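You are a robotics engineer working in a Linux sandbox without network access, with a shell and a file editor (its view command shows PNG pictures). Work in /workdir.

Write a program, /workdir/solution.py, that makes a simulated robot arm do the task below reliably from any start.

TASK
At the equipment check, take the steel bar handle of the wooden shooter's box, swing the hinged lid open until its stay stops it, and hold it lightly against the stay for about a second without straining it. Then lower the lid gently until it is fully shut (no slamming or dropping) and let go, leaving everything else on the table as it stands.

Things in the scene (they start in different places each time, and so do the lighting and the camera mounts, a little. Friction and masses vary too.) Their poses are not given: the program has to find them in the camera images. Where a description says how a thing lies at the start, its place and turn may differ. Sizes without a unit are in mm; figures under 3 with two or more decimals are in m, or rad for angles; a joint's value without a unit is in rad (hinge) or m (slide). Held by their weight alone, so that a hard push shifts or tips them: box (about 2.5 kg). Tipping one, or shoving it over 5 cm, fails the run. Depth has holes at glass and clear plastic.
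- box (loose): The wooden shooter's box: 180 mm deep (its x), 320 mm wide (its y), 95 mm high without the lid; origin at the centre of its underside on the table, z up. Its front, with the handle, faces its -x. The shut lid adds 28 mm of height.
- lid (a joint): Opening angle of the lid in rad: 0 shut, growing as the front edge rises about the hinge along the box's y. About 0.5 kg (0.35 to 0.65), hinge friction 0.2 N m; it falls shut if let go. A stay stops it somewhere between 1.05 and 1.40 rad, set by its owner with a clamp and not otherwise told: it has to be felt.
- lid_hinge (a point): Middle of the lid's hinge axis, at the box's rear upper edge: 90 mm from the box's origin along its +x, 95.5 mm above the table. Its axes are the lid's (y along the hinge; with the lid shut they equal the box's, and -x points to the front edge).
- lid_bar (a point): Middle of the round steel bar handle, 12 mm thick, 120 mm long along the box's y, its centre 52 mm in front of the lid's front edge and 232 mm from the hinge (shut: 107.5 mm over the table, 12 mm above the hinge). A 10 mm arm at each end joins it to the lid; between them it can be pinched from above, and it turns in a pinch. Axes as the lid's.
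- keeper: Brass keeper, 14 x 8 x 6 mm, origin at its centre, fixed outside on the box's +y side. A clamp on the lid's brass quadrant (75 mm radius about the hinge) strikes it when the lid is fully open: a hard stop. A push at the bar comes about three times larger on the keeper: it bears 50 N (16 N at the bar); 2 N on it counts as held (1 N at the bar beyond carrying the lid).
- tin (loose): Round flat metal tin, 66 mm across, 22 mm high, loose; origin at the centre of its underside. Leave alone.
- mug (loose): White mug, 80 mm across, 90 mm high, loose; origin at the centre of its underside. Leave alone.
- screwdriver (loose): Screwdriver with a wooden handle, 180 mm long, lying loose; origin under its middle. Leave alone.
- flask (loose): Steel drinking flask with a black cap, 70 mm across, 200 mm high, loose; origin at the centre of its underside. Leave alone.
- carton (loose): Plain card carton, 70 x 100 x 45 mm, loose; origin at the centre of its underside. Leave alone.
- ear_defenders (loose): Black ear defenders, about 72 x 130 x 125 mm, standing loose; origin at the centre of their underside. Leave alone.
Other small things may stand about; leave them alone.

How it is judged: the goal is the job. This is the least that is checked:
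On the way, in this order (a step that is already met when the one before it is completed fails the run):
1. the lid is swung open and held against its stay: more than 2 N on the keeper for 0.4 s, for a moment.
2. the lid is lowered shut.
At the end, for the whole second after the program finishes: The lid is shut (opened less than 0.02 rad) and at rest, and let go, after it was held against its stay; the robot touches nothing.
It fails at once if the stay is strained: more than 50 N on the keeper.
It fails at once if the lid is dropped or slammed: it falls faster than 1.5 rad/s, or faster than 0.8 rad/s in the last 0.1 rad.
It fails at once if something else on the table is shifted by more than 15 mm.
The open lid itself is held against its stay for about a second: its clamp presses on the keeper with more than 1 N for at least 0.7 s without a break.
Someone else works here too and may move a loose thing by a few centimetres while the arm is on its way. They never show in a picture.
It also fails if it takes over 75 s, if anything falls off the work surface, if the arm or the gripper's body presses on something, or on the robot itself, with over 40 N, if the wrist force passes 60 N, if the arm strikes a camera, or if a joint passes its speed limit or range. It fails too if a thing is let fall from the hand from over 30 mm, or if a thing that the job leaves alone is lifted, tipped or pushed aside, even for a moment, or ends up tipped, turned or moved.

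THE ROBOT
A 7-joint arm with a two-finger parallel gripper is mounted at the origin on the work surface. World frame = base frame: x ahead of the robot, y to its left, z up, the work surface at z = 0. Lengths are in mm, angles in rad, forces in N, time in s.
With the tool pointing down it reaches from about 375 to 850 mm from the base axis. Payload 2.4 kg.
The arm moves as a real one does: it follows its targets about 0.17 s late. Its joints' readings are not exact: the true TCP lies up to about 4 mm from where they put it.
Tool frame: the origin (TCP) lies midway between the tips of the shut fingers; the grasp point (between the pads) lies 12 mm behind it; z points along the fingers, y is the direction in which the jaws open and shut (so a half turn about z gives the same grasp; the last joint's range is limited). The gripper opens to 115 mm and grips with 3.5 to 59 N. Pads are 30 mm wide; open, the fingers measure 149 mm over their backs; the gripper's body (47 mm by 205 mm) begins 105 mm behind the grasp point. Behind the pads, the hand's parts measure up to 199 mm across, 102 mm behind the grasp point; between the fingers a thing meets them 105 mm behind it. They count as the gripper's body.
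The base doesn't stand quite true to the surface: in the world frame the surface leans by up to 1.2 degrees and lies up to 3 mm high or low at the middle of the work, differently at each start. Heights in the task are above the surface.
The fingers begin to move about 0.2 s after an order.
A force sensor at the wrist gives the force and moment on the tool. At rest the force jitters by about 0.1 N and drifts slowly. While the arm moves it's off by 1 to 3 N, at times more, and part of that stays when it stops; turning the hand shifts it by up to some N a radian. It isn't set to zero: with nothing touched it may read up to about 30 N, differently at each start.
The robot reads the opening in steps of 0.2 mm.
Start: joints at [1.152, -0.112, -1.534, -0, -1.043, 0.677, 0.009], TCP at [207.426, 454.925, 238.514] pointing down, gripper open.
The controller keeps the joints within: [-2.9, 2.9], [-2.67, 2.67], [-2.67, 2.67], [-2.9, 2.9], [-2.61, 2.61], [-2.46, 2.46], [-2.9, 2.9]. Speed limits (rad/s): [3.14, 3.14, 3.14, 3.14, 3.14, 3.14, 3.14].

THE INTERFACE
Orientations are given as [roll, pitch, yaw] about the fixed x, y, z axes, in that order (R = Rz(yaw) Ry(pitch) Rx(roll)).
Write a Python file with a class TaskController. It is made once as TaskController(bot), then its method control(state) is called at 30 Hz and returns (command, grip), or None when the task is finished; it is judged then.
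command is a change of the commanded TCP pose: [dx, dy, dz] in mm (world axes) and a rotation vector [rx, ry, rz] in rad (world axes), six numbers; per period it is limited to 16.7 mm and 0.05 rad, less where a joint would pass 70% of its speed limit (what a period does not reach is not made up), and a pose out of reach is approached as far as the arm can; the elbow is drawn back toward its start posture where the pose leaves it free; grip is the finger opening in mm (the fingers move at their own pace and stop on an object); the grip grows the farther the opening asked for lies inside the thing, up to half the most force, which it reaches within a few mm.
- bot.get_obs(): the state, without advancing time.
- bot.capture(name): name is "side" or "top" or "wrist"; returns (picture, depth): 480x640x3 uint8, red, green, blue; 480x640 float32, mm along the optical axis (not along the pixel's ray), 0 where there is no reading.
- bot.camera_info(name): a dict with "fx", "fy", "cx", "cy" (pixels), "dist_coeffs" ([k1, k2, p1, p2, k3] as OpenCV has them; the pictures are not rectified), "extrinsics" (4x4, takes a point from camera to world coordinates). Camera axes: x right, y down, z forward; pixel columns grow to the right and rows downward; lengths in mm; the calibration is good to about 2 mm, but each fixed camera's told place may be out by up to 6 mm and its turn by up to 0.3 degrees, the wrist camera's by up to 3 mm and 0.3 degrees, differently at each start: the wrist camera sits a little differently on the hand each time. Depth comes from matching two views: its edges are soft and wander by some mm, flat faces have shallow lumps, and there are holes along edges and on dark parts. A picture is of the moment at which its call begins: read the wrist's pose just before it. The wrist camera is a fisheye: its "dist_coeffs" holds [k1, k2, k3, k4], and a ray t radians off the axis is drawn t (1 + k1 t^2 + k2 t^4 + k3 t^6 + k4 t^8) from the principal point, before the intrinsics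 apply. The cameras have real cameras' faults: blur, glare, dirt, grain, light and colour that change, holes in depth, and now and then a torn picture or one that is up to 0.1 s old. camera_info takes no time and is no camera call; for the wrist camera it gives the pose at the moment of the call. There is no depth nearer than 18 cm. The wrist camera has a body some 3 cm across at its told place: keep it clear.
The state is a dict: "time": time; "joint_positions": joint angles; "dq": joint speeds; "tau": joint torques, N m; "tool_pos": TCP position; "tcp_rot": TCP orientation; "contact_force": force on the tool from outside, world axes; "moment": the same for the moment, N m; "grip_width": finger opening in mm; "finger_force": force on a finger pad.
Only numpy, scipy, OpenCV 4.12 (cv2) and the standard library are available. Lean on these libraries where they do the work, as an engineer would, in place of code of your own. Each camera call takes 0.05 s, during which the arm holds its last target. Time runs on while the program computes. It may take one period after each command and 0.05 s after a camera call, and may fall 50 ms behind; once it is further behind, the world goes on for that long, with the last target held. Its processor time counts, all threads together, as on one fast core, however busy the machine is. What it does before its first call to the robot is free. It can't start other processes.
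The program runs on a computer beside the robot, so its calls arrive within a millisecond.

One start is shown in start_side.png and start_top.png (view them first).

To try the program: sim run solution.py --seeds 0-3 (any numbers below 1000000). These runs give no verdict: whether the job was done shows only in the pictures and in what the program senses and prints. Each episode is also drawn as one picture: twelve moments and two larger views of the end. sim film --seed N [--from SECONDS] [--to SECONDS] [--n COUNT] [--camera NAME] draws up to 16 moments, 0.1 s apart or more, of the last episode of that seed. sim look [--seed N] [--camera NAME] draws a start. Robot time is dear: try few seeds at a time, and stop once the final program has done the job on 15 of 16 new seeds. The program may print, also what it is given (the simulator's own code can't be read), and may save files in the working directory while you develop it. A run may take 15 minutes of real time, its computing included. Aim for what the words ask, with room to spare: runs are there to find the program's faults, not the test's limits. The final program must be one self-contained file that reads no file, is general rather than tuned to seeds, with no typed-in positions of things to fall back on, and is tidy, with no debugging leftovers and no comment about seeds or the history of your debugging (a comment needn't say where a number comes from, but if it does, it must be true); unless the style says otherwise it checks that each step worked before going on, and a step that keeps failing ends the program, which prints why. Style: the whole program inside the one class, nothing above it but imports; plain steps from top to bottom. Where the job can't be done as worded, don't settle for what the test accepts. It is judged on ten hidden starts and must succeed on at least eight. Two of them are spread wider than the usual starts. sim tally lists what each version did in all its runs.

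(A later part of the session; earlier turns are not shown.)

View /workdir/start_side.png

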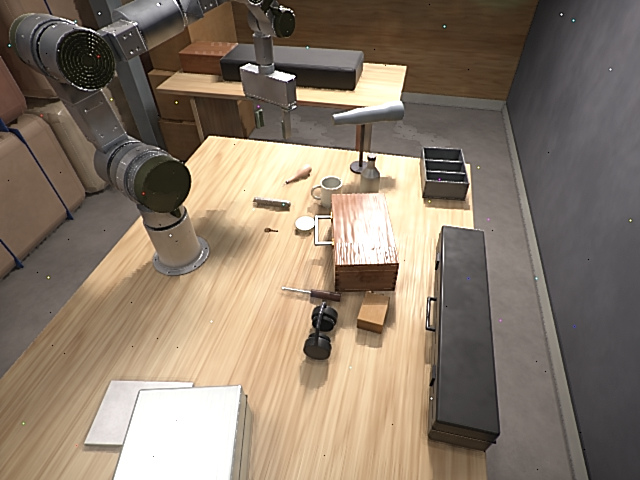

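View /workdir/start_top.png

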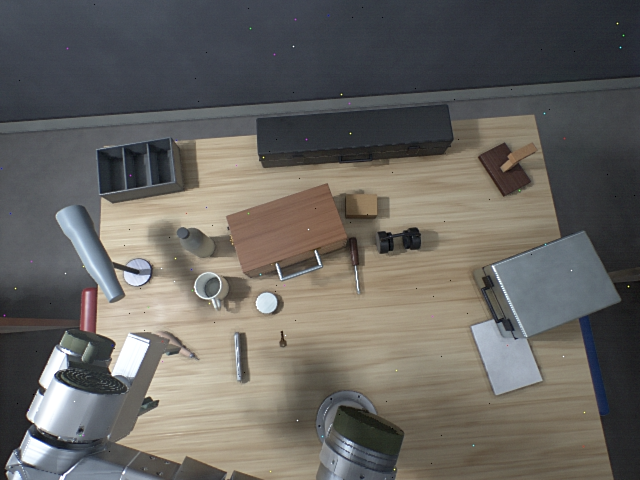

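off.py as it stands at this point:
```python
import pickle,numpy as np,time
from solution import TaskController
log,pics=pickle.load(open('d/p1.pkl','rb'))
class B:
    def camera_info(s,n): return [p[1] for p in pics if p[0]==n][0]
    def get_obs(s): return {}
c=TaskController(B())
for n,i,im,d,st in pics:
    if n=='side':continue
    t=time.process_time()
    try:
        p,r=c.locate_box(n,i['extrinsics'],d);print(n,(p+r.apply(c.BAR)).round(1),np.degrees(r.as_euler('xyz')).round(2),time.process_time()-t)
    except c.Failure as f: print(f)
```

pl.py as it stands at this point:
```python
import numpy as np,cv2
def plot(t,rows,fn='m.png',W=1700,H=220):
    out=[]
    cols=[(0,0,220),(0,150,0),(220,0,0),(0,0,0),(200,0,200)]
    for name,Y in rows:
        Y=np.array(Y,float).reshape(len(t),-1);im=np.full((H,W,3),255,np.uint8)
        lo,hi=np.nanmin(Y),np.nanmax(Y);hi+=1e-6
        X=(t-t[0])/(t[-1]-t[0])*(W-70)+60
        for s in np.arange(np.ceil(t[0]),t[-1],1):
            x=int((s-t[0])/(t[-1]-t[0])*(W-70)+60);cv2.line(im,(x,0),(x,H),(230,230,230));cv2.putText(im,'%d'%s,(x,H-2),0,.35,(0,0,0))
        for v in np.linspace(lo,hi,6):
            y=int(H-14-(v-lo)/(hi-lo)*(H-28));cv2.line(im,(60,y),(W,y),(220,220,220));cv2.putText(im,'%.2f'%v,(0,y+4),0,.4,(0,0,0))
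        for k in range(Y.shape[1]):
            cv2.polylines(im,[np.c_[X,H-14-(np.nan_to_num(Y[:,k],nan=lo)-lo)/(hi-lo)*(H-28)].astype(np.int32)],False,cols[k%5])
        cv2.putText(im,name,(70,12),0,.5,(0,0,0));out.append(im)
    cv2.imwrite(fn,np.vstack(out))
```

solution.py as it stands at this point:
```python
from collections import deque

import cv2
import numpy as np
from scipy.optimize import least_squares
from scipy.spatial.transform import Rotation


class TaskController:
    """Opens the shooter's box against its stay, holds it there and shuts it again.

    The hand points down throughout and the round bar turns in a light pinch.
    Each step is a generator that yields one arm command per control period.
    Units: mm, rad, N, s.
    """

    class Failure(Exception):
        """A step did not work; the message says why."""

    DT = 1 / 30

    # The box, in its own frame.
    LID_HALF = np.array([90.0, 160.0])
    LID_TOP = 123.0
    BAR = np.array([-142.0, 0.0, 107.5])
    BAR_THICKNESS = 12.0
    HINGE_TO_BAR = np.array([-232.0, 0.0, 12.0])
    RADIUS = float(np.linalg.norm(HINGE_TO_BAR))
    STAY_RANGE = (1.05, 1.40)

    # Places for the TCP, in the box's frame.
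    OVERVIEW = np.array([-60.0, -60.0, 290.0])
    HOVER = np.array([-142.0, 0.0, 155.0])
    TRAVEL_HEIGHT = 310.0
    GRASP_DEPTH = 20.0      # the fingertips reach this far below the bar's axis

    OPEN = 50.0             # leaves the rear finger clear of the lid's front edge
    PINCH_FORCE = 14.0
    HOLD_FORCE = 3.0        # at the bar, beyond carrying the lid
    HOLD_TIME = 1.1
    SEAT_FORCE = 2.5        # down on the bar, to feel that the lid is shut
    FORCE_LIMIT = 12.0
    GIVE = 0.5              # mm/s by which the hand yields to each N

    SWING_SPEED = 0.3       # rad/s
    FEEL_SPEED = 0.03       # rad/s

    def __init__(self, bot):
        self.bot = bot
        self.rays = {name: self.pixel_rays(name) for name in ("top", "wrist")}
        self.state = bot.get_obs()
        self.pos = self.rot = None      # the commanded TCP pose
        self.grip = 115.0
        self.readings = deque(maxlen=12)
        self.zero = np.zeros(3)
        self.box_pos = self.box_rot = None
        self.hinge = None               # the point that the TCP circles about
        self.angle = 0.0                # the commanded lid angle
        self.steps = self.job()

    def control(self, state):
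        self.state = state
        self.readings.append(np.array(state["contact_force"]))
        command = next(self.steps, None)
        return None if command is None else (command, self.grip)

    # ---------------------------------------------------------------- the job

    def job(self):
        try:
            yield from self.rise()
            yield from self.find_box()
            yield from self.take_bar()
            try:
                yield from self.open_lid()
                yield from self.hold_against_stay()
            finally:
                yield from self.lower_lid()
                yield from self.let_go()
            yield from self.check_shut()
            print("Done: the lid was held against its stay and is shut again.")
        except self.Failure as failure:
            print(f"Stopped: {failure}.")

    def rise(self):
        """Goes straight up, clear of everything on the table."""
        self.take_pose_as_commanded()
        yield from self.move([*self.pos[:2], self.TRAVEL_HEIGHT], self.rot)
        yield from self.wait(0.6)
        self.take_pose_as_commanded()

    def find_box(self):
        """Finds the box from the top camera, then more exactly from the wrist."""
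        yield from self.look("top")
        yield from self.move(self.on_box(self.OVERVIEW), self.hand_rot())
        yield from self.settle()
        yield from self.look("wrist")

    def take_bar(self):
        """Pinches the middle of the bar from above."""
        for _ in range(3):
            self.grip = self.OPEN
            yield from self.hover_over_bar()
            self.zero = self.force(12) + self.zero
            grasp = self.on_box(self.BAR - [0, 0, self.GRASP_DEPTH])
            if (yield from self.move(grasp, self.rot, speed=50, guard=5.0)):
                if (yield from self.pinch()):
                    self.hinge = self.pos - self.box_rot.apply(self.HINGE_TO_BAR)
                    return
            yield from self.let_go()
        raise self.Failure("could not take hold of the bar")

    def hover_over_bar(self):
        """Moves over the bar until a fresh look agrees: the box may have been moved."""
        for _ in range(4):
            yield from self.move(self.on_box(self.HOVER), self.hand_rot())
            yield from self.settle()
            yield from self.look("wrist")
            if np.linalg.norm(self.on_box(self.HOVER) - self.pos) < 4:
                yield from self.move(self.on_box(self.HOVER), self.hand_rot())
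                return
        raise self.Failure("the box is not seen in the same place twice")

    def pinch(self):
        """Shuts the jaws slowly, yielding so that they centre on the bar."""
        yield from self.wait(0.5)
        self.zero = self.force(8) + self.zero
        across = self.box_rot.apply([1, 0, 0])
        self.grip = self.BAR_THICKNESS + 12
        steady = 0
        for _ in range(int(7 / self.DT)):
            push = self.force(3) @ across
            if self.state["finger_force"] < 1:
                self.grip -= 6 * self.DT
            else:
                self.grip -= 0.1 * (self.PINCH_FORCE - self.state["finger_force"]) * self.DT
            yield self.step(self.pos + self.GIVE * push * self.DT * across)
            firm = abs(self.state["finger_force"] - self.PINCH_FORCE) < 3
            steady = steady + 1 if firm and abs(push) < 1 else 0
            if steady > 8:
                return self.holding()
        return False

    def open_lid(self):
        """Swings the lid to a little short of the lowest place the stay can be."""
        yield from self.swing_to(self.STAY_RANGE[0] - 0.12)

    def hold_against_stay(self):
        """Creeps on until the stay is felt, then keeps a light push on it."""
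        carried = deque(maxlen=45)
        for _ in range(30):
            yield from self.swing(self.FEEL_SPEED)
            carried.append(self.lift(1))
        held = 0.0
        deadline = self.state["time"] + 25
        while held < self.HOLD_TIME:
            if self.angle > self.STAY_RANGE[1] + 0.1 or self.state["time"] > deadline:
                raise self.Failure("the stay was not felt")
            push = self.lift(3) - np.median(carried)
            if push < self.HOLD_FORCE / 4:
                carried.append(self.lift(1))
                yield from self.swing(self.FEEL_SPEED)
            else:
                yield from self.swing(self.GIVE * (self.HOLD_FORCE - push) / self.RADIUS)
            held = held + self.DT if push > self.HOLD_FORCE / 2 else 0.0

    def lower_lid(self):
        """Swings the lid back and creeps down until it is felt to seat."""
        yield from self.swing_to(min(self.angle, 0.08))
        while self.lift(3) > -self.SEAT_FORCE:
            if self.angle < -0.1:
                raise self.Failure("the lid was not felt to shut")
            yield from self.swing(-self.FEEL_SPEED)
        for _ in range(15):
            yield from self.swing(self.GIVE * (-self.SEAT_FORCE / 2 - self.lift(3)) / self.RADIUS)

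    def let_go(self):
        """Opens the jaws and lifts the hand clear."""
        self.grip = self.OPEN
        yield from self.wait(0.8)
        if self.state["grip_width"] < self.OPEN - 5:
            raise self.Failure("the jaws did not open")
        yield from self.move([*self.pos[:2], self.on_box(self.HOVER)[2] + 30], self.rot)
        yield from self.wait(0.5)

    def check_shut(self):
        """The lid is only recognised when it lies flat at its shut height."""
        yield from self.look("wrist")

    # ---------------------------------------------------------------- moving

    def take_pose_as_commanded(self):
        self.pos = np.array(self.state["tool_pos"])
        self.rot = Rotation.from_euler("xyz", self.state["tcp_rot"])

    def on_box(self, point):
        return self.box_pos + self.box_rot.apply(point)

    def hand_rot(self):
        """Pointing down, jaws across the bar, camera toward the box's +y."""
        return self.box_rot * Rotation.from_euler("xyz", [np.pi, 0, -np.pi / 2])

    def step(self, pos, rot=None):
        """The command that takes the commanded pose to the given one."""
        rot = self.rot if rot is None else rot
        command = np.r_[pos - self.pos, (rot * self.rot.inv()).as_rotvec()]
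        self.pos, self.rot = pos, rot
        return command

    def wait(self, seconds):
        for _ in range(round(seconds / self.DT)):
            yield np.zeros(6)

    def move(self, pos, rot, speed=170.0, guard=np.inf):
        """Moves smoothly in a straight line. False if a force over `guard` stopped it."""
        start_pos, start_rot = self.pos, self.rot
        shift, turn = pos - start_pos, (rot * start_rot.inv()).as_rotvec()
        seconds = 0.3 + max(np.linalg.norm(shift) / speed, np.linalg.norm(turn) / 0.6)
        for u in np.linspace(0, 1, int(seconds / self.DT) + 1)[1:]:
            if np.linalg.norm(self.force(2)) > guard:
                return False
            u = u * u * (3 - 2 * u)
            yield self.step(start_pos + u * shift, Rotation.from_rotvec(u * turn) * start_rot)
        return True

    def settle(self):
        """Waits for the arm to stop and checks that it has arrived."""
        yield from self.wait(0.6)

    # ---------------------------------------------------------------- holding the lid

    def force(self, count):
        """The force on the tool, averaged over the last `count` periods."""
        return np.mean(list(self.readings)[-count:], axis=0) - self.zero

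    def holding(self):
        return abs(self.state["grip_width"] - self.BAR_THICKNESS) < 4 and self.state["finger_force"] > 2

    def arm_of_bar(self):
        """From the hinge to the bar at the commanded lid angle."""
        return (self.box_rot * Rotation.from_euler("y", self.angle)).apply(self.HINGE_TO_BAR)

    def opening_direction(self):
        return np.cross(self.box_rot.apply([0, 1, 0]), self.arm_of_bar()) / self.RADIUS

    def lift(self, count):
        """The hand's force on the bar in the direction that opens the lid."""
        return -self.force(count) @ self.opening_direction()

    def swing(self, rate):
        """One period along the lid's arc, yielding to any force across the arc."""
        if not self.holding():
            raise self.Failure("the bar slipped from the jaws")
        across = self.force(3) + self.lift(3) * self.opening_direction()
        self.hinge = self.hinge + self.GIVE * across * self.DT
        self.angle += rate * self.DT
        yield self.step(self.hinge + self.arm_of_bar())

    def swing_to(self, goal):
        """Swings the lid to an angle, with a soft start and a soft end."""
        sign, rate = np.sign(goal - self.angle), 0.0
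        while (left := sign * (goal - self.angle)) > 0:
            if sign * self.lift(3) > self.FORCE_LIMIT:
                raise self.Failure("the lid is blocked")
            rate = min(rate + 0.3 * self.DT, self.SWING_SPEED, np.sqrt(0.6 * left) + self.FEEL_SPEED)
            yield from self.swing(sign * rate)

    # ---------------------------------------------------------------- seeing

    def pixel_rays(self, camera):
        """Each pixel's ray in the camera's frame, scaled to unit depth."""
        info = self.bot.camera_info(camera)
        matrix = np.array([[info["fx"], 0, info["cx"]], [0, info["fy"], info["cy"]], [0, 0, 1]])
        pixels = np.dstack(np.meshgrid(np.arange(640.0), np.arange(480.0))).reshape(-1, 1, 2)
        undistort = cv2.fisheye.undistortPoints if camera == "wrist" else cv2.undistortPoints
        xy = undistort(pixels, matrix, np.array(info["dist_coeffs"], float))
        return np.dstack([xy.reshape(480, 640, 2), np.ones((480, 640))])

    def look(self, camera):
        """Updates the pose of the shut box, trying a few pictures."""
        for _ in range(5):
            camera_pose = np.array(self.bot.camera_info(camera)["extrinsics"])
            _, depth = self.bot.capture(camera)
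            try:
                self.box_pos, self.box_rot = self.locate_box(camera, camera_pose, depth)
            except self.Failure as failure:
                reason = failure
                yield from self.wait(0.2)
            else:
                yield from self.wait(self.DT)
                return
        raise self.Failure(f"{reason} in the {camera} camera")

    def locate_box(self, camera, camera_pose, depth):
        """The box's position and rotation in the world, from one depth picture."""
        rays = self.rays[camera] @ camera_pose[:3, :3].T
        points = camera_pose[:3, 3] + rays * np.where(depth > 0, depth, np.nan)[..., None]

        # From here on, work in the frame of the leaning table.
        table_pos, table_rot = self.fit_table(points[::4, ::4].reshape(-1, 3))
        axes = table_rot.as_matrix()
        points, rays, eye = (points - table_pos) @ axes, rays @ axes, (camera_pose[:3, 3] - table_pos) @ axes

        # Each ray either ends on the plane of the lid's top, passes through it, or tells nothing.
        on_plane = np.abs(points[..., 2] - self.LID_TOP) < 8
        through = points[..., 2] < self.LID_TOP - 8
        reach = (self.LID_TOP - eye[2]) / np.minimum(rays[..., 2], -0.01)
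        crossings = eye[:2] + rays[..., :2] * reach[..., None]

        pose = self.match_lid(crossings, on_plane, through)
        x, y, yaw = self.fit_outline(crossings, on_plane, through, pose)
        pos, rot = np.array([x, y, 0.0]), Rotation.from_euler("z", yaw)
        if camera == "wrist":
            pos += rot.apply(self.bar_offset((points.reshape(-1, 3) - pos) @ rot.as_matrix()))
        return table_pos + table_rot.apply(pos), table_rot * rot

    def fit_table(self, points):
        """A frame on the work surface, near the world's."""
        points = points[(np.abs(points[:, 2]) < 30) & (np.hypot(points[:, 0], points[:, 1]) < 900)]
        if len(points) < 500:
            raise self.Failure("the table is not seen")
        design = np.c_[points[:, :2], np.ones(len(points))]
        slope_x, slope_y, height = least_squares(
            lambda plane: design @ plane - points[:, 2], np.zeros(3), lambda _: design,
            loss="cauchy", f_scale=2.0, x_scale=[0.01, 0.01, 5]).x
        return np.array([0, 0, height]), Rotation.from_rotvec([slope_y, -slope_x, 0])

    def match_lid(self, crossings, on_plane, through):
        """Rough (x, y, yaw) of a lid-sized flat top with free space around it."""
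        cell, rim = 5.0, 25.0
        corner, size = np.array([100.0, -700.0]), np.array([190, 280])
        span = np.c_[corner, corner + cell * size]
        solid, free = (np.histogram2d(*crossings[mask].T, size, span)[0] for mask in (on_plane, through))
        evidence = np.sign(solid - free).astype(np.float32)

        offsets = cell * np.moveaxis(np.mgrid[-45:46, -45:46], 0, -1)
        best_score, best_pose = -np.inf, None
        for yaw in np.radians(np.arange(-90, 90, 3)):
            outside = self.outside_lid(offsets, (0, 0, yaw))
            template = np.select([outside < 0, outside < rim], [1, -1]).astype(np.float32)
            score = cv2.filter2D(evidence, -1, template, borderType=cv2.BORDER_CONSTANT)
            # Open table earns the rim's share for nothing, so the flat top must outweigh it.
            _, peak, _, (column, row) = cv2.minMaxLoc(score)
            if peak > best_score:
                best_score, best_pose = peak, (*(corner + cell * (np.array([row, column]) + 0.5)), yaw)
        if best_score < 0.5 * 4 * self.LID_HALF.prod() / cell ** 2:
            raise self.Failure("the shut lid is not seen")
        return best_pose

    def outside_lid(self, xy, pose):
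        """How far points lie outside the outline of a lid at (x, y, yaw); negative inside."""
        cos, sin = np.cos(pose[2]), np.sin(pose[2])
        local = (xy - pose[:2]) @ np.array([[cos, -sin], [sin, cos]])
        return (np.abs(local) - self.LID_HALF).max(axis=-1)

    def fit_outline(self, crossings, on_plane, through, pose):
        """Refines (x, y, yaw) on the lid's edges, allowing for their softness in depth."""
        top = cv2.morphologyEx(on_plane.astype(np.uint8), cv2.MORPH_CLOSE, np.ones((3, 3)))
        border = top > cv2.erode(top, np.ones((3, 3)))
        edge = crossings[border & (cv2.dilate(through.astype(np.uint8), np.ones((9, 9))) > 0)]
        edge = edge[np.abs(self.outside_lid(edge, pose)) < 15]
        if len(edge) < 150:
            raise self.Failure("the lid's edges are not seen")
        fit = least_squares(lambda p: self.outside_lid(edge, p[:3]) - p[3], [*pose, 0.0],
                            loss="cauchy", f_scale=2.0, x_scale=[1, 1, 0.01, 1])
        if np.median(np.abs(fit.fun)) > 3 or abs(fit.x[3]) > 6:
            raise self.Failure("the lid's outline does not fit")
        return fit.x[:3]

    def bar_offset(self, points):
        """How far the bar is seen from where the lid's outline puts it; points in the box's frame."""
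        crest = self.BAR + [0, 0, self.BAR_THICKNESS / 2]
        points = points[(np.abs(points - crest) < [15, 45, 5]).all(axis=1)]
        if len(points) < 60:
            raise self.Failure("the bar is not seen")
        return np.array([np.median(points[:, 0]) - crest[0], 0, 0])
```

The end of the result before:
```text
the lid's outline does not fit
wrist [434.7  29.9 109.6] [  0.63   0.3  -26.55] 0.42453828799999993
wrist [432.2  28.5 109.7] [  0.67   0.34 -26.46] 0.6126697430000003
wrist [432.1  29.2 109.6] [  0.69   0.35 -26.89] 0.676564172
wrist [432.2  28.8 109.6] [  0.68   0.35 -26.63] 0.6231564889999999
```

```bash
cd /workdir; cat >> off.py <<'E'
import cv2
o=c.fit_outline;ims=[]
def fo(cr,on,th,pose):
    im=np.zeros((480,640,3),np.uint8);im[on]=(0,200,0);im[th]=(90,90,90)
    print(pose)
    try:
        r=o(cr,on,th,pose);print(r)
    except c.Failure: r=pose
    im[abs(c.outside_lid(cr,r))<1]=(0,0,255);ims.append(im);return r
c.fit_outline=fo
ob=c.bar_offset
c.bar_offset=lambda p:(print('bar',ob(p)),ob(p))[1]
for n,i,im,d,st in pics[:4]: c.locate_box(n,i['extrinsics'],d)
ims[0]=cv2.resize(ims[0][150:310,240:453],(640,480),interpolation=0)
cv2.imwrite('m.png',np.vstack([np.hstack(ims[:2]),np.hstack(ims[2:])]))
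E
python3 off.py
```

View /workdir/m.png

```text
the lid's outline does not fit
wrist [434.7  29.9 109.6] [  0.63   0.3  -26.55] 0.35345326199999993
wrist [432.2  28.5 109.7] [  0.67   0.34 -26.46] 0.5532968970000003
wrist [432.1  29.2 109.6] [  0.69   0.35 -26.89] 0.5335593750000003
wrist [432.2  28.8 109.6] [  0.68   0.35 -26.63] 0.5828713830000001
(np.float64(557.5), np.float64(-32.5), np.float64(-0.47123889803846897))
(np.float64(562.5), np.float64(-32.5), np.float64(-0.47123889803846897))
[ 5.60752704e+02 -3.18435624e+01 -4.63489190e-01]
bar [1.07105683 0.         0.        ]
(np.float64(557.5), np.float64(-32.5), np.float64(-0.47123889803846897))
[ 5.56817801e+02 -3.21687502e+01 -4.61929660e-01]
bar [2.80707999 0.         0.        ]
(np.float64(557.5), np.float64(-27.5), np.float64(-0.47123889803846897))
[ 5.55760819e+02 -3.20683785e+01 -4.69404943e-01]
bar [3.39156433 0.         0.        ]
```

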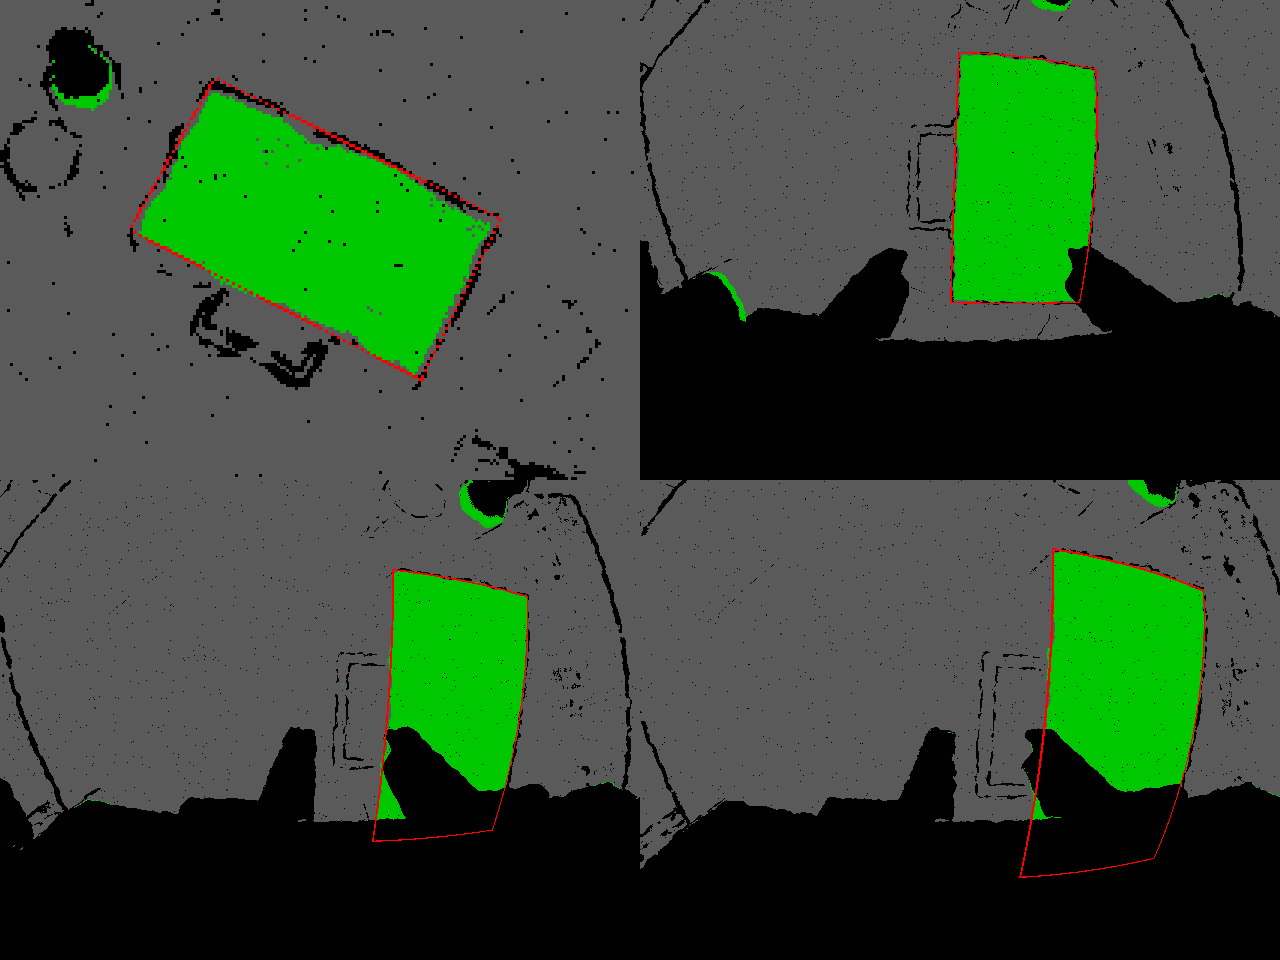

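```bash
cd /workdir; python3 - <<'E'
s=open('solution.py').read()
s=s.replace("""        on_plane = np.abs(points[..., 2] - self.LID_TOP) < 8
        through = points[..., 2] < self.LID_TOP - 8
""","""        tolerance = 6 if camera == "wrist" else 15
        on_plane = np.abs(points[..., 2] - self.LID_TOP) < tolerance
        through = points[..., 2] < self.LID_TOP - tolerance
""")
s=s.replace("""        x, y, yaw = self.fit_outline(crossings, on_plane, through, pose)
        pos, rot = np.array([x, y, 0.0]), Rotation.from_euler("z", yaw)
""","""        if camera == "wrist":
            pose = self.fit_outline(crossings, on_plane, through, pose)
        pos, rot = np.array([*pose[:2], 0.0]), Rotation.from_euler("z", pose[2])
""")
s=s.replace("            # Open table earns the rim's share for nothing, so the flat top must outweigh it.\n","")
open('solution.py','w').write(s)
E
./mk.sh
cat > show.py <<'E'
import sys,pickle,numpy as np
from pl import plot
log=pickle.load(open(sys.argv[1],'rb'))[0]
t0=float(sys.argv[2]) if len(sys.argv)>2 else [l['time'] for l in log if l['ph']=='pinch'][0]-2
t1=float(sys.argv[3]) if len(sys.argv)>3 else 99
log=[l for l in log if t0<=l['time']<=t1]
g=lambda k:np.array([l[k] for l in log])
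h=g('hinge');h=h-h[~np.isnan(h[:,0])][0] if (~np.isnan(h[:,0])).any() else np.zeros_like(h)
plot(g('time'),[('ang',g('ang')),('lift',g('lift')),('Fbox',g('Fb')),('hinge',h),('finger',g('finger_force')),('grip',np.clip(np.c_[g('g'),g('grip_width')],0,16)),('err',np.clip(g('tool_pos')-g('cmd'),-4,4))],H=185)
E
sim run dev.py --seeds 0; python3 show.py d/$(ls -t d|head -1)
```

View /workdir/m.png

```text
seed 0: ran (35.51 s, 0.64 s of it while the program computed)
  peaks (forces smoothed over 0.04 s; joint_speed as a share of its limit): {'wrist_N': 8.71, 'joint_speed': 0.19}
  printed:
    0.0 rise ang 0.000
      1.4 top [431.3  35.8 112.2] [  0.49   0.43 -27.  ]
    1.4 find_box ang 0.000
      5.9 wrist [435.   29.8 109.6] [  0.63   0.31 -26.54]
    6.1 take_bar ang 0.000
      8.0 wrist [432.3  29.1 109.6] [  0.69   0.35 -26.87]
    10.2 pinch ang 0.000
    14.2 open_lid ang 0.000
    18.0 hold_against_stay ang 0.932
    25.4 lower_lid ang 1.114
    31.9 let_go ang 0.031
      34.0 wrist [432.4  29.1 109.6] [  0.68   0.34 -26.59]
    34.0 check_shut ang 0.031
    Done: the lid was held against its stay and is shut again.
    34.2  ang 0.031
    d/r_2.pkl
seed 0 drawn, picture: /workdir/pics/film_3_0.png
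1 run
```

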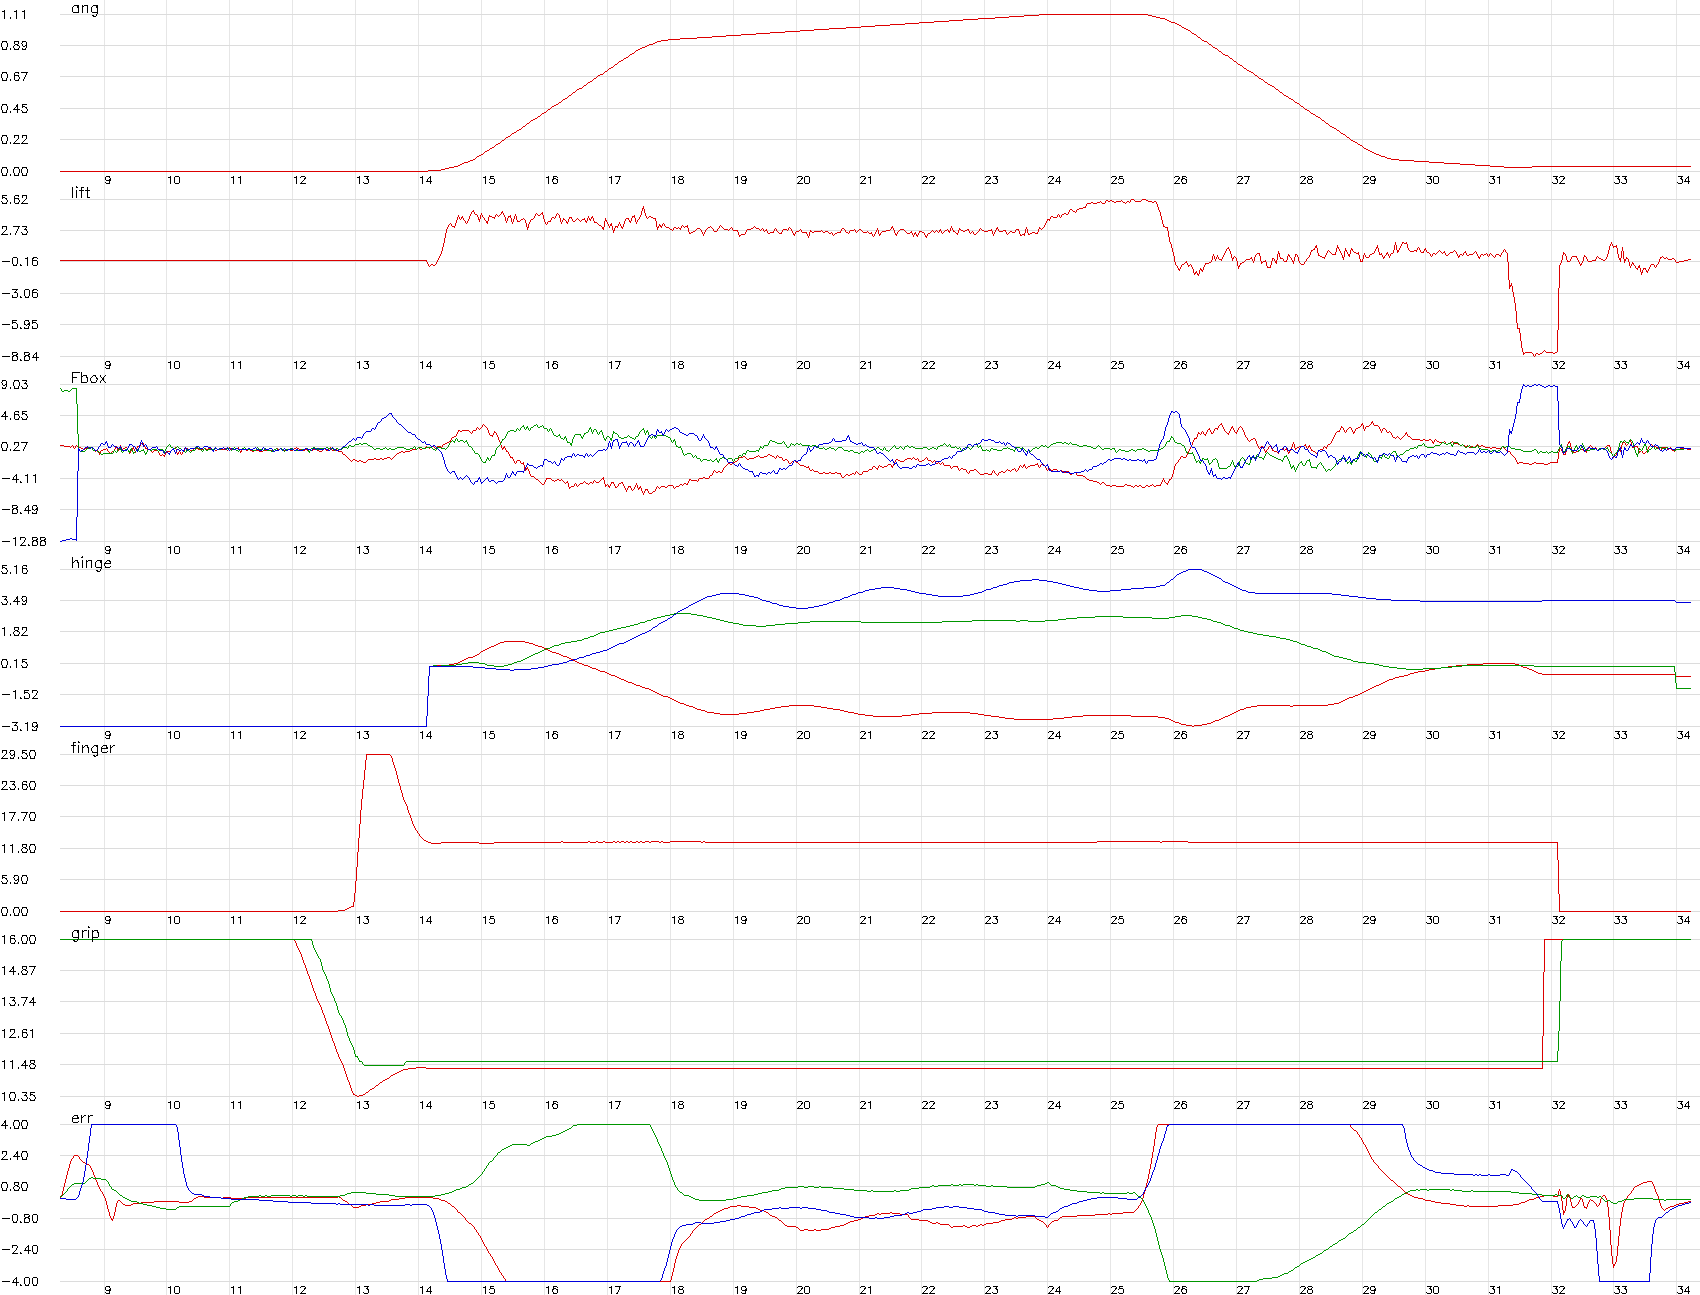

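```bash
cd /workdir; python3 - <<'E'
import re
s=open('solution.py').read()
def rep(a,b):
    global s
    assert a in s,a
    s=s.replace(a,b)
def fn(name,new):
    global s
    m=re.search(r'    def %s\(.*?(?=\n    def |\n    # -----|\Z)'%name,s,re.S)
    s=s[:m.start()]+new.lstrip('\n')+s[m.end():]
rep("GRASP_DEPTH = 20.0      # the fingertips reach this far below the bar's axis","GRASP_DEPTH = 30.0      # fingertips below the bar: it rolls toward them as it turns")
rep("PINCH_FORCE = 14.0","PINCH_FORCE = 13.0")
rep("HOLD_FORCE = 3.0 ","HOLD_FORCE = 2.5 ")
rep("HOLD_TIME = 1.1","HOLD_TIME = 1.0")
rep("GIVE = 0.5              # mm/s by which the hand yields to each N","GIVE = 0.5              # mm/s by which the hand yields to each N\n    SLACK = 0.7             # force across the lid's arc that is not yielded to")
rep("""            try:
                yield from self.open_lid()
                yield from self.hold_against_stay()
            finally:
                yield from self.lower_lid()
                yield from self.let_go()
            yield from self.check_shut()
            print("Done: the lid was held against its stay and is shut again.")
        except self.Failure as failure:
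            print(f"Stopped: {failure}.")
""","""            yield from self.open_lid()
            yield from self.hold_against_stay()
            yield from self.lower_lid()
            yield from self.let_go()
            yield from self.check_shut()
            print("Done: the lid was held against its stay and is shut again.")
        except self.Failure as failure:
            print(f"Stopped: {failure}.")
            yield from self.leave_safe()
""")
fn('rise','''
    def rise(self):
        """Goes straight up, clear of everything on the table."""
        self.take_pose_as_commanded()
        yield from self.move([*self.pos[:2], self.TRAVEL_HEIGHT], self.rot)
        yield from self.wait(0.8)
        self.take_pose_as_commanded()
''')
fn('take_bar','''
    def take_bar(self):
        """Pinches the middle of the bar from above."""
        for _ in range(3):
            self.grip = self.OPEN
            yield from self.hover_over_bar()
            yield from self.tare()
            grasp = self.on_box(self.BAR - [0, 0, self.GRASP_DEPTH])
            if not (yield from self.move(grasp, self.hand_rot(), speed=50, guard=5.0)):
                yield from self.lift_clear()
            elif not (yield from self.pinch()):
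                yield from self.let_go()
            else:
                self.hinge = self.pos - self.arm_of_bar()
                return
        raise self.Failure("could not take hold of the bar")
''')
fn('hover_over_bar','''
    def hover_over_bar(self):
        """Moves over the bar until a fresh look agrees: the box may have been moved."""
        for _ in range(4):
            yield from self.move(self.on_box(self.HOVER), self.hand_rot())
            yield from self.settle()
            yield from self.look("wrist")
            if np.linalg.norm(self.on_box(self.HOVER) - self.pos) < 6:
                return
        raise self.Failure("could not bring the hand over the bar")
''')
fn('pinch','''
    def pinch(self):
        """Shuts the jaws slowly, yielding so that they centre on the bar. True if it is held."""
        self.grip = self.BAR_THICKNESS + 14
        yield from self.wait(0.3)
        yield from self.tare()
        across = self.box_rot.apply([1, 0, 0])
        steady = 0
        for _ in range(round(8 / self.DT)):
            push = self.force(3) @ across
            shortfall = self.PINCH_FORCE - self.state["finger_force"]
            if self.grip > self.BAR_THICKNESS:
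                self.grip -= 7 * max(0, 1 - abs(push) / 3) * self.DT
            else:
                self.grip -= 0.05 * shortfall * self.DT
            yield self.step(self.pos + self.GIVE * push * self.DT * across)
            steady = steady + 1 if abs(shortfall) < 3 and abs(push) < 2 else 0
            if steady > 8 or self.state["grip_width"] < self.BAR_THICKNESS - 3:
                return self.holding()
        return False
''')
fn('hold_against_stay','''
    def hold_against_stay(self):
        """Creeps on until the stay is felt, then keeps a light push on it."""
        carrying = deque(maxlen=60)     # the recent force needed to move the free lid
        for _ in range(30):
            yield from self.swing(self.FEEL_SPEED)
            carrying.append(self.lift(1))
        held = 0.0
        deadline = self.state["time"] + 26
        while held < self.HOLD_TIME:
            if self.angle > self.STAY_RANGE[1] + 0.1 or self.state["time"] > deadline:
                raise self.Failure("the stay was not felt")
            push = self.lift(3) - np.median(carrying)
            if push < 0.3 * self.HOLD_FORCE:
                carrying.append(self.lift(1))
                yield from self.swing(self.FEEL_SPEED)
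            else:
                yield from self.swing(2 * self.GIVE * (self.HOLD_FORCE - push) / self.RADIUS)
            held = held + self.DT if push > 0.6 * self.HOLD_FORCE else 0.0
''')
fn('lower_lid','''
    def lower_lid(self):
        """Swings the lid back, creeps down until it is felt to seat, and eases off."""
        yield from self.swing_to(min(self.angle, 0.12))
        while self.lift(3) > -self.SEAT_FORCE:
            if self.angle < -0.1:
                raise self.Failure("the lid was not felt to shut")
            yield from self.swing(-0.7 * self.FEEL_SPEED)
        for _ in range(20):
            yield from self.swing(self.GIVE * (-self.SEAT_FORCE - self.lift(3)) / self.RADIUS)
''')
fn('let_go','''
    def let_go(self):
        self.grip = self.OPEN
        yield from self.wait(0.8)
        if self.state["grip_width"] < self.OPEN - 5:
            raise self.Failure("the jaws did not open")
        yield from self.lift_clear()

    def lift_clear(self):
        yield from self.move([*self.pos[:2], self.on_box(self.HOVER)[2] + 30], self.rot)
        yield from self.settle()
''')
fn('check_shut','''
    def check_shut(self):
        """The look only succeeds if the lid and its bar are at their shut heights."""
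        yield from self.look("wrist")

    def leave_safe(self):
        """After a failure, shuts the lid if it is still in hand; it is never let go open."""
        if self.hinge is not None and self.holding():
            try:
                yield from self.lower_lid()
                yield from self.let_go()
            except self.Failure as failure:
                print(f"Could not shut the lid: {failure}.")
''')
fn('settle','''
    def settle(self):
        """Waits for the arm to stop; if it fell short, carries on from where it is."""
        yield from self.wait(0.6)
        if np.linalg.norm(self.state["tool_pos"] - self.pos) > 3:
            self.take_pose_as_commanded()
''')
rep('''    def force(self, count):''','''    def tare(self):
        yield from self.wait(0.3)
        self.zero = self.zero + self.force(9)

    def force(self, count):''')
fn('swing','''
    def swing(self, rate):
        """One period along the lid's arc; a force across the arc shifts it and slows the swing."""
        if not self.holding():
            raise self.Failure("the bar slipped from the jaws")
        across = self.force(3) + self.lift(3) * self.opening_direction()
        size = np.linalg.norm(across)
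        if size > self.SLACK:
            self.hinge = self.hinge + self.GIVE * across * (1 - self.SLACK / size) * self.DT
        self.angle += rate * np.interp(size, [4, 9], [1, 0.15]) * self.DT
        yield self.step(self.hinge + self.arm_of_bar())
''')
rep("SWING_SPEED = 0.3 ","SWING_SPEED = 0.25")
rep("FORCE_LIMIT = 12.0","FORCE_LIMIT = 10.0      # along the arc while swinging freely")
open('solution.py','w').write(s)
E
./mk.sh
cat > sumr.py <<'E'
import sys,pickle,numpy as np,cv2
from pl import plot
ims=[]
for f in sys.argv[1:]:
    log=pickle.load(open(f,'rb'))[0]
    g=lambda k:np.array([l[k] for l in log]);ph=g('ph');t=g('time');L=g('lift');F=g('Fb')
    if not (ph=='lower_lid').any(): print(f,'no lower');continue
    i=np.where(ph=='hold_against_stay')[0];e=i[-1];o=np.where(ph=='open_lid')[0];lo=np.where(ph=='lower_lid')[0];pi=np.where(ph=='pinch')[0]
    base=np.median(L[e-100:e-55]);sm=np.convolve(L,np.ones(3)/3,'same')
    free=i[20:-60];dev=max([sm[k]-np.median(L[max(i[0],k-60):k]) for k in free])
    P=g('tool_pos')
    print(f,'stay %.3f base %.2f hold %.2f peak %.2f maxfree %.2f contact %.2fs | seat %.1f lowbase %.2f creep %.1f | pinchF %.1f fing %.1f Fmax %.1f hinge'%(g('ang')[e],base,L[e-25:e].mean()-base,sm[e-60:e+15].max()-base,dev,(sm[e-70:e+40]>base+.7).sum()/30,sm[lo[-40:]].min(),np.median(L[lo[-70:-30]]),P[lo[-1],2]-P[o[0],2],abs(F[pi[25:],0]).max(),g('finger_force')[e],np.linalg.norm(F[o[0]:lo[-40]],axis=1).max()),(g('hinge')[e]-g('hinge')[o[1]]).round(1),'T %.1f'%t[-1], 'q',abs(g('joint_positions')).max(0).round(1))
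    s=slice(pi[0],None)
    plot(t[s],[(f+' lift(red) Fy(green) Fx(blue)',np.c_[L,F[:,1],F[:,0]][s])],'t.png',H=260);ims.append(cv2.imread('t.png'))
cv2.imwrite('m.png',np.vstack(ims))
E
sim run dev.py --seeds 1-4 | tee o.txt; python3 sumr.py $(grep -o 'd/r_.*pkl' o.txt)
```

View /workdir/m.png

```text
seed 1: ran (51.59 s, 0.69 s of it while the program computed)
  peaks (forces smoothed over 0.04 s; joint_speed as a share of its limit): {'wrist_N': 8.46, 'joint_speed': 0.21}
  printed:
    0.0 rise ang 0.000
      1.6 top [478.  107.   94.4] [ 0.08  0.98 -6.  ]
    1.6 find_box ang 0.000
      5.9 wrist [485.   98.4 106.1] [-0.13  0.74 -6.05]
    6.2 take_bar ang 0.000
      8.0 wrist [482.1  97.4 106.5] [-0.11  0.76 -6.34]
    10.4 pinch ang 0.000
    18.2 open_lid ang 0.000
    23.2 hold_against_stay ang 0.932
    36.2 lower_lid ang 1.285
    47.8 let_go ang 0.013
      50.1 wrist [482.2  97.1 106.5] [-0.1   0.76 -6.13]
    50.1 check_shut ang 0.013
    Done: the lid was held against its stay and is shut again.
    50.3  ang 0.013
    d/r_5.pkl
seed 2: ran (45.68 s, 0.82 s of it while the program computed)
  peaks (forces smoothed over 0.04 s; joint_speed as a share of its limit): {'wrist_N': 8.09, 'joint_speed': 0.21}
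  printed:
    0.1 rise ang 0.000
      1.6 top [471.8  63.1 111.9] [ 0.86 -0.08 -9.  ]
    1.6 find_box ang 0.000
      6.3 wrist [478.1  57.5 103.5] [ 0.91 -0.48 -8.53]
    6.5 take_bar ang 0.000
      8.4 wrist [474.6  56.2 104.3] [ 0.95 -0.46 -8.75]
    10.8 pinch ang 0.000
    17.1 open_lid ang 0.000
    21.6 hold_against_stay ang 0.932
    31.3 lower_lid ang 1.186
    41.9 let_go ang 0.019
      44.1 wrist [474.7  57.4 104.3] [ 0.95 -0.45 -8.97]
    44.1 check_shut ang 0.019
    Done: the lid was held against its stay and is shut again.
    44.4  ang 0.019
    d/r_4.pkl
seed 3: ran (53.22 s, 0.72 s of it while the program computed)
  peaks (forces smoothed over 0.04 s; joint_speed as a share of its limit): {'wrist_N': 7.36, 'joint_speed': 0.26}
  printed:
    0.1 rise ang 0.000
      1.6 top [ 478.3 -144.4  108.5] [-0.19 -1.03 15.  ]
    1.6 find_box ang 0.000
      7.1 wrist [ 488.8 -142.5  102. ] [-0.18 -1.36 15.39]
    7.3 take_bar ang 0.000
      9.2 wrist [ 486.7 -144.1  102.8] [-0.15 -1.36 15.21]
    11.5 pinch ang 0.000
    17.8 open_lid ang 0.000
    22.2 hold_against_stay ang 0.932
    37.9 lower_lid ang 1.364
    49.4 let_go ang 0.017
      51.7 wrist [ 487.  -144.2  102.8] [-0.17 -1.36 15.26]
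    51.7 check_shut ang 0.017
    Done: the lid was held against its stay and is shut again.
    51.9  ang 0.017
    d/r_6.pkl
seed 4: ran (44.34 s, 0.68 s of it while the program computed)
  peaks (forces smoothed over 0.04 s; joint_speed as a share of its limit): {'wrist_N': 8.07, 'joint_speed': 0.22}
  printed:
    0.0 rise ang 0.000
      1.5 top [422.1 125.2  99.3] [-0.16  0.76 -3.  ]
    1.5 find_box ang 0.000
      5.5 wrist [430.4 126.1 103.5] [-0.24  0.45 -3.98]
    5.8 take_bar ang 0.000
      7.6 wrist [427.8 125.4 104.8] [-0.19  0.48 -4.7 ]
    10.0 pinch ang 0.000
    16.3 open_lid ang 0.000
    20.7 hold_against_stay ang 0.931
    30.4 lower_lid ang 1.185
    40.5 let_go ang 0.030
      42.8 wrist [428.2 125.1 104.7] [-0.19  0.48 -4.4 ]
    42.8 check_shut ang 0.030
    Done: the lid was held against its stay and is shut again.
    43.0  ang 0.030
    d/r_3.pkl
seed 1 drawn, picture: /workdir/pics/film_7_1.png
seed 2 drawn, picture: /workdir/pics/film_7_2.png
seed 3 drawn, picture: /workdir/pics/film_7_3.png
seed 4 drawn, picture: /workdir/pics/film_7_4.png
4 run
d/r_5.pkl stay 1.285 base 2.29 hold 2.68 peak 2.95 maxfree 0.34 contact 1.67s | seat -8.4 lowbase 1.03 creep 5.2 | pinchF 5.7 fing 12.5 Fmax 8.6 hinge [1.2 1.9 4.3] T 50.3 q [1.2 0.4 1.8 0.  1.1 1.  1.4]
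d/r_4.pkl stay 1.186 base 1.89 hold 2.45 peak 2.86 maxfree 0.55 contact 1.67s | seat -7.8 lowbase 0.33 creep 6.9 | pinchF 1.9 fing 11.2 Fmax 6.7 hinge [-1.4  3.   3.4] T 44.4 q [1.2 0.3 1.9 0.  1.2 0.9 1.4]
d/r_6.pkl stay 1.364 base 1.56 hold 2.61 peak 3.15 maxfree 0.39 contact 1.73s | seat -8.0 lowbase 0.61 creep 6.1 | pinchF 0.9 fing 12.4 Fmax 6.3 hinge [-2.8  1.9  4.8] T 51.9 q [1.2 0.4 1.8 0.  1.2 1.  2.1]
d/r_3.pkl stay 1.185 base 1.89 hold 2.75 peak 3.12 maxfree 0.48 contact 1.63s | seat -7.7 lowbase 0.31 creep 10.1 | pinchF 0.7 fing 11.4 Fmax 5.9 hinge [-2.9  2.7  4. ] T 43.0 q [1.2 0.3 1.9 0.  1.1 0.9 1.4]
```

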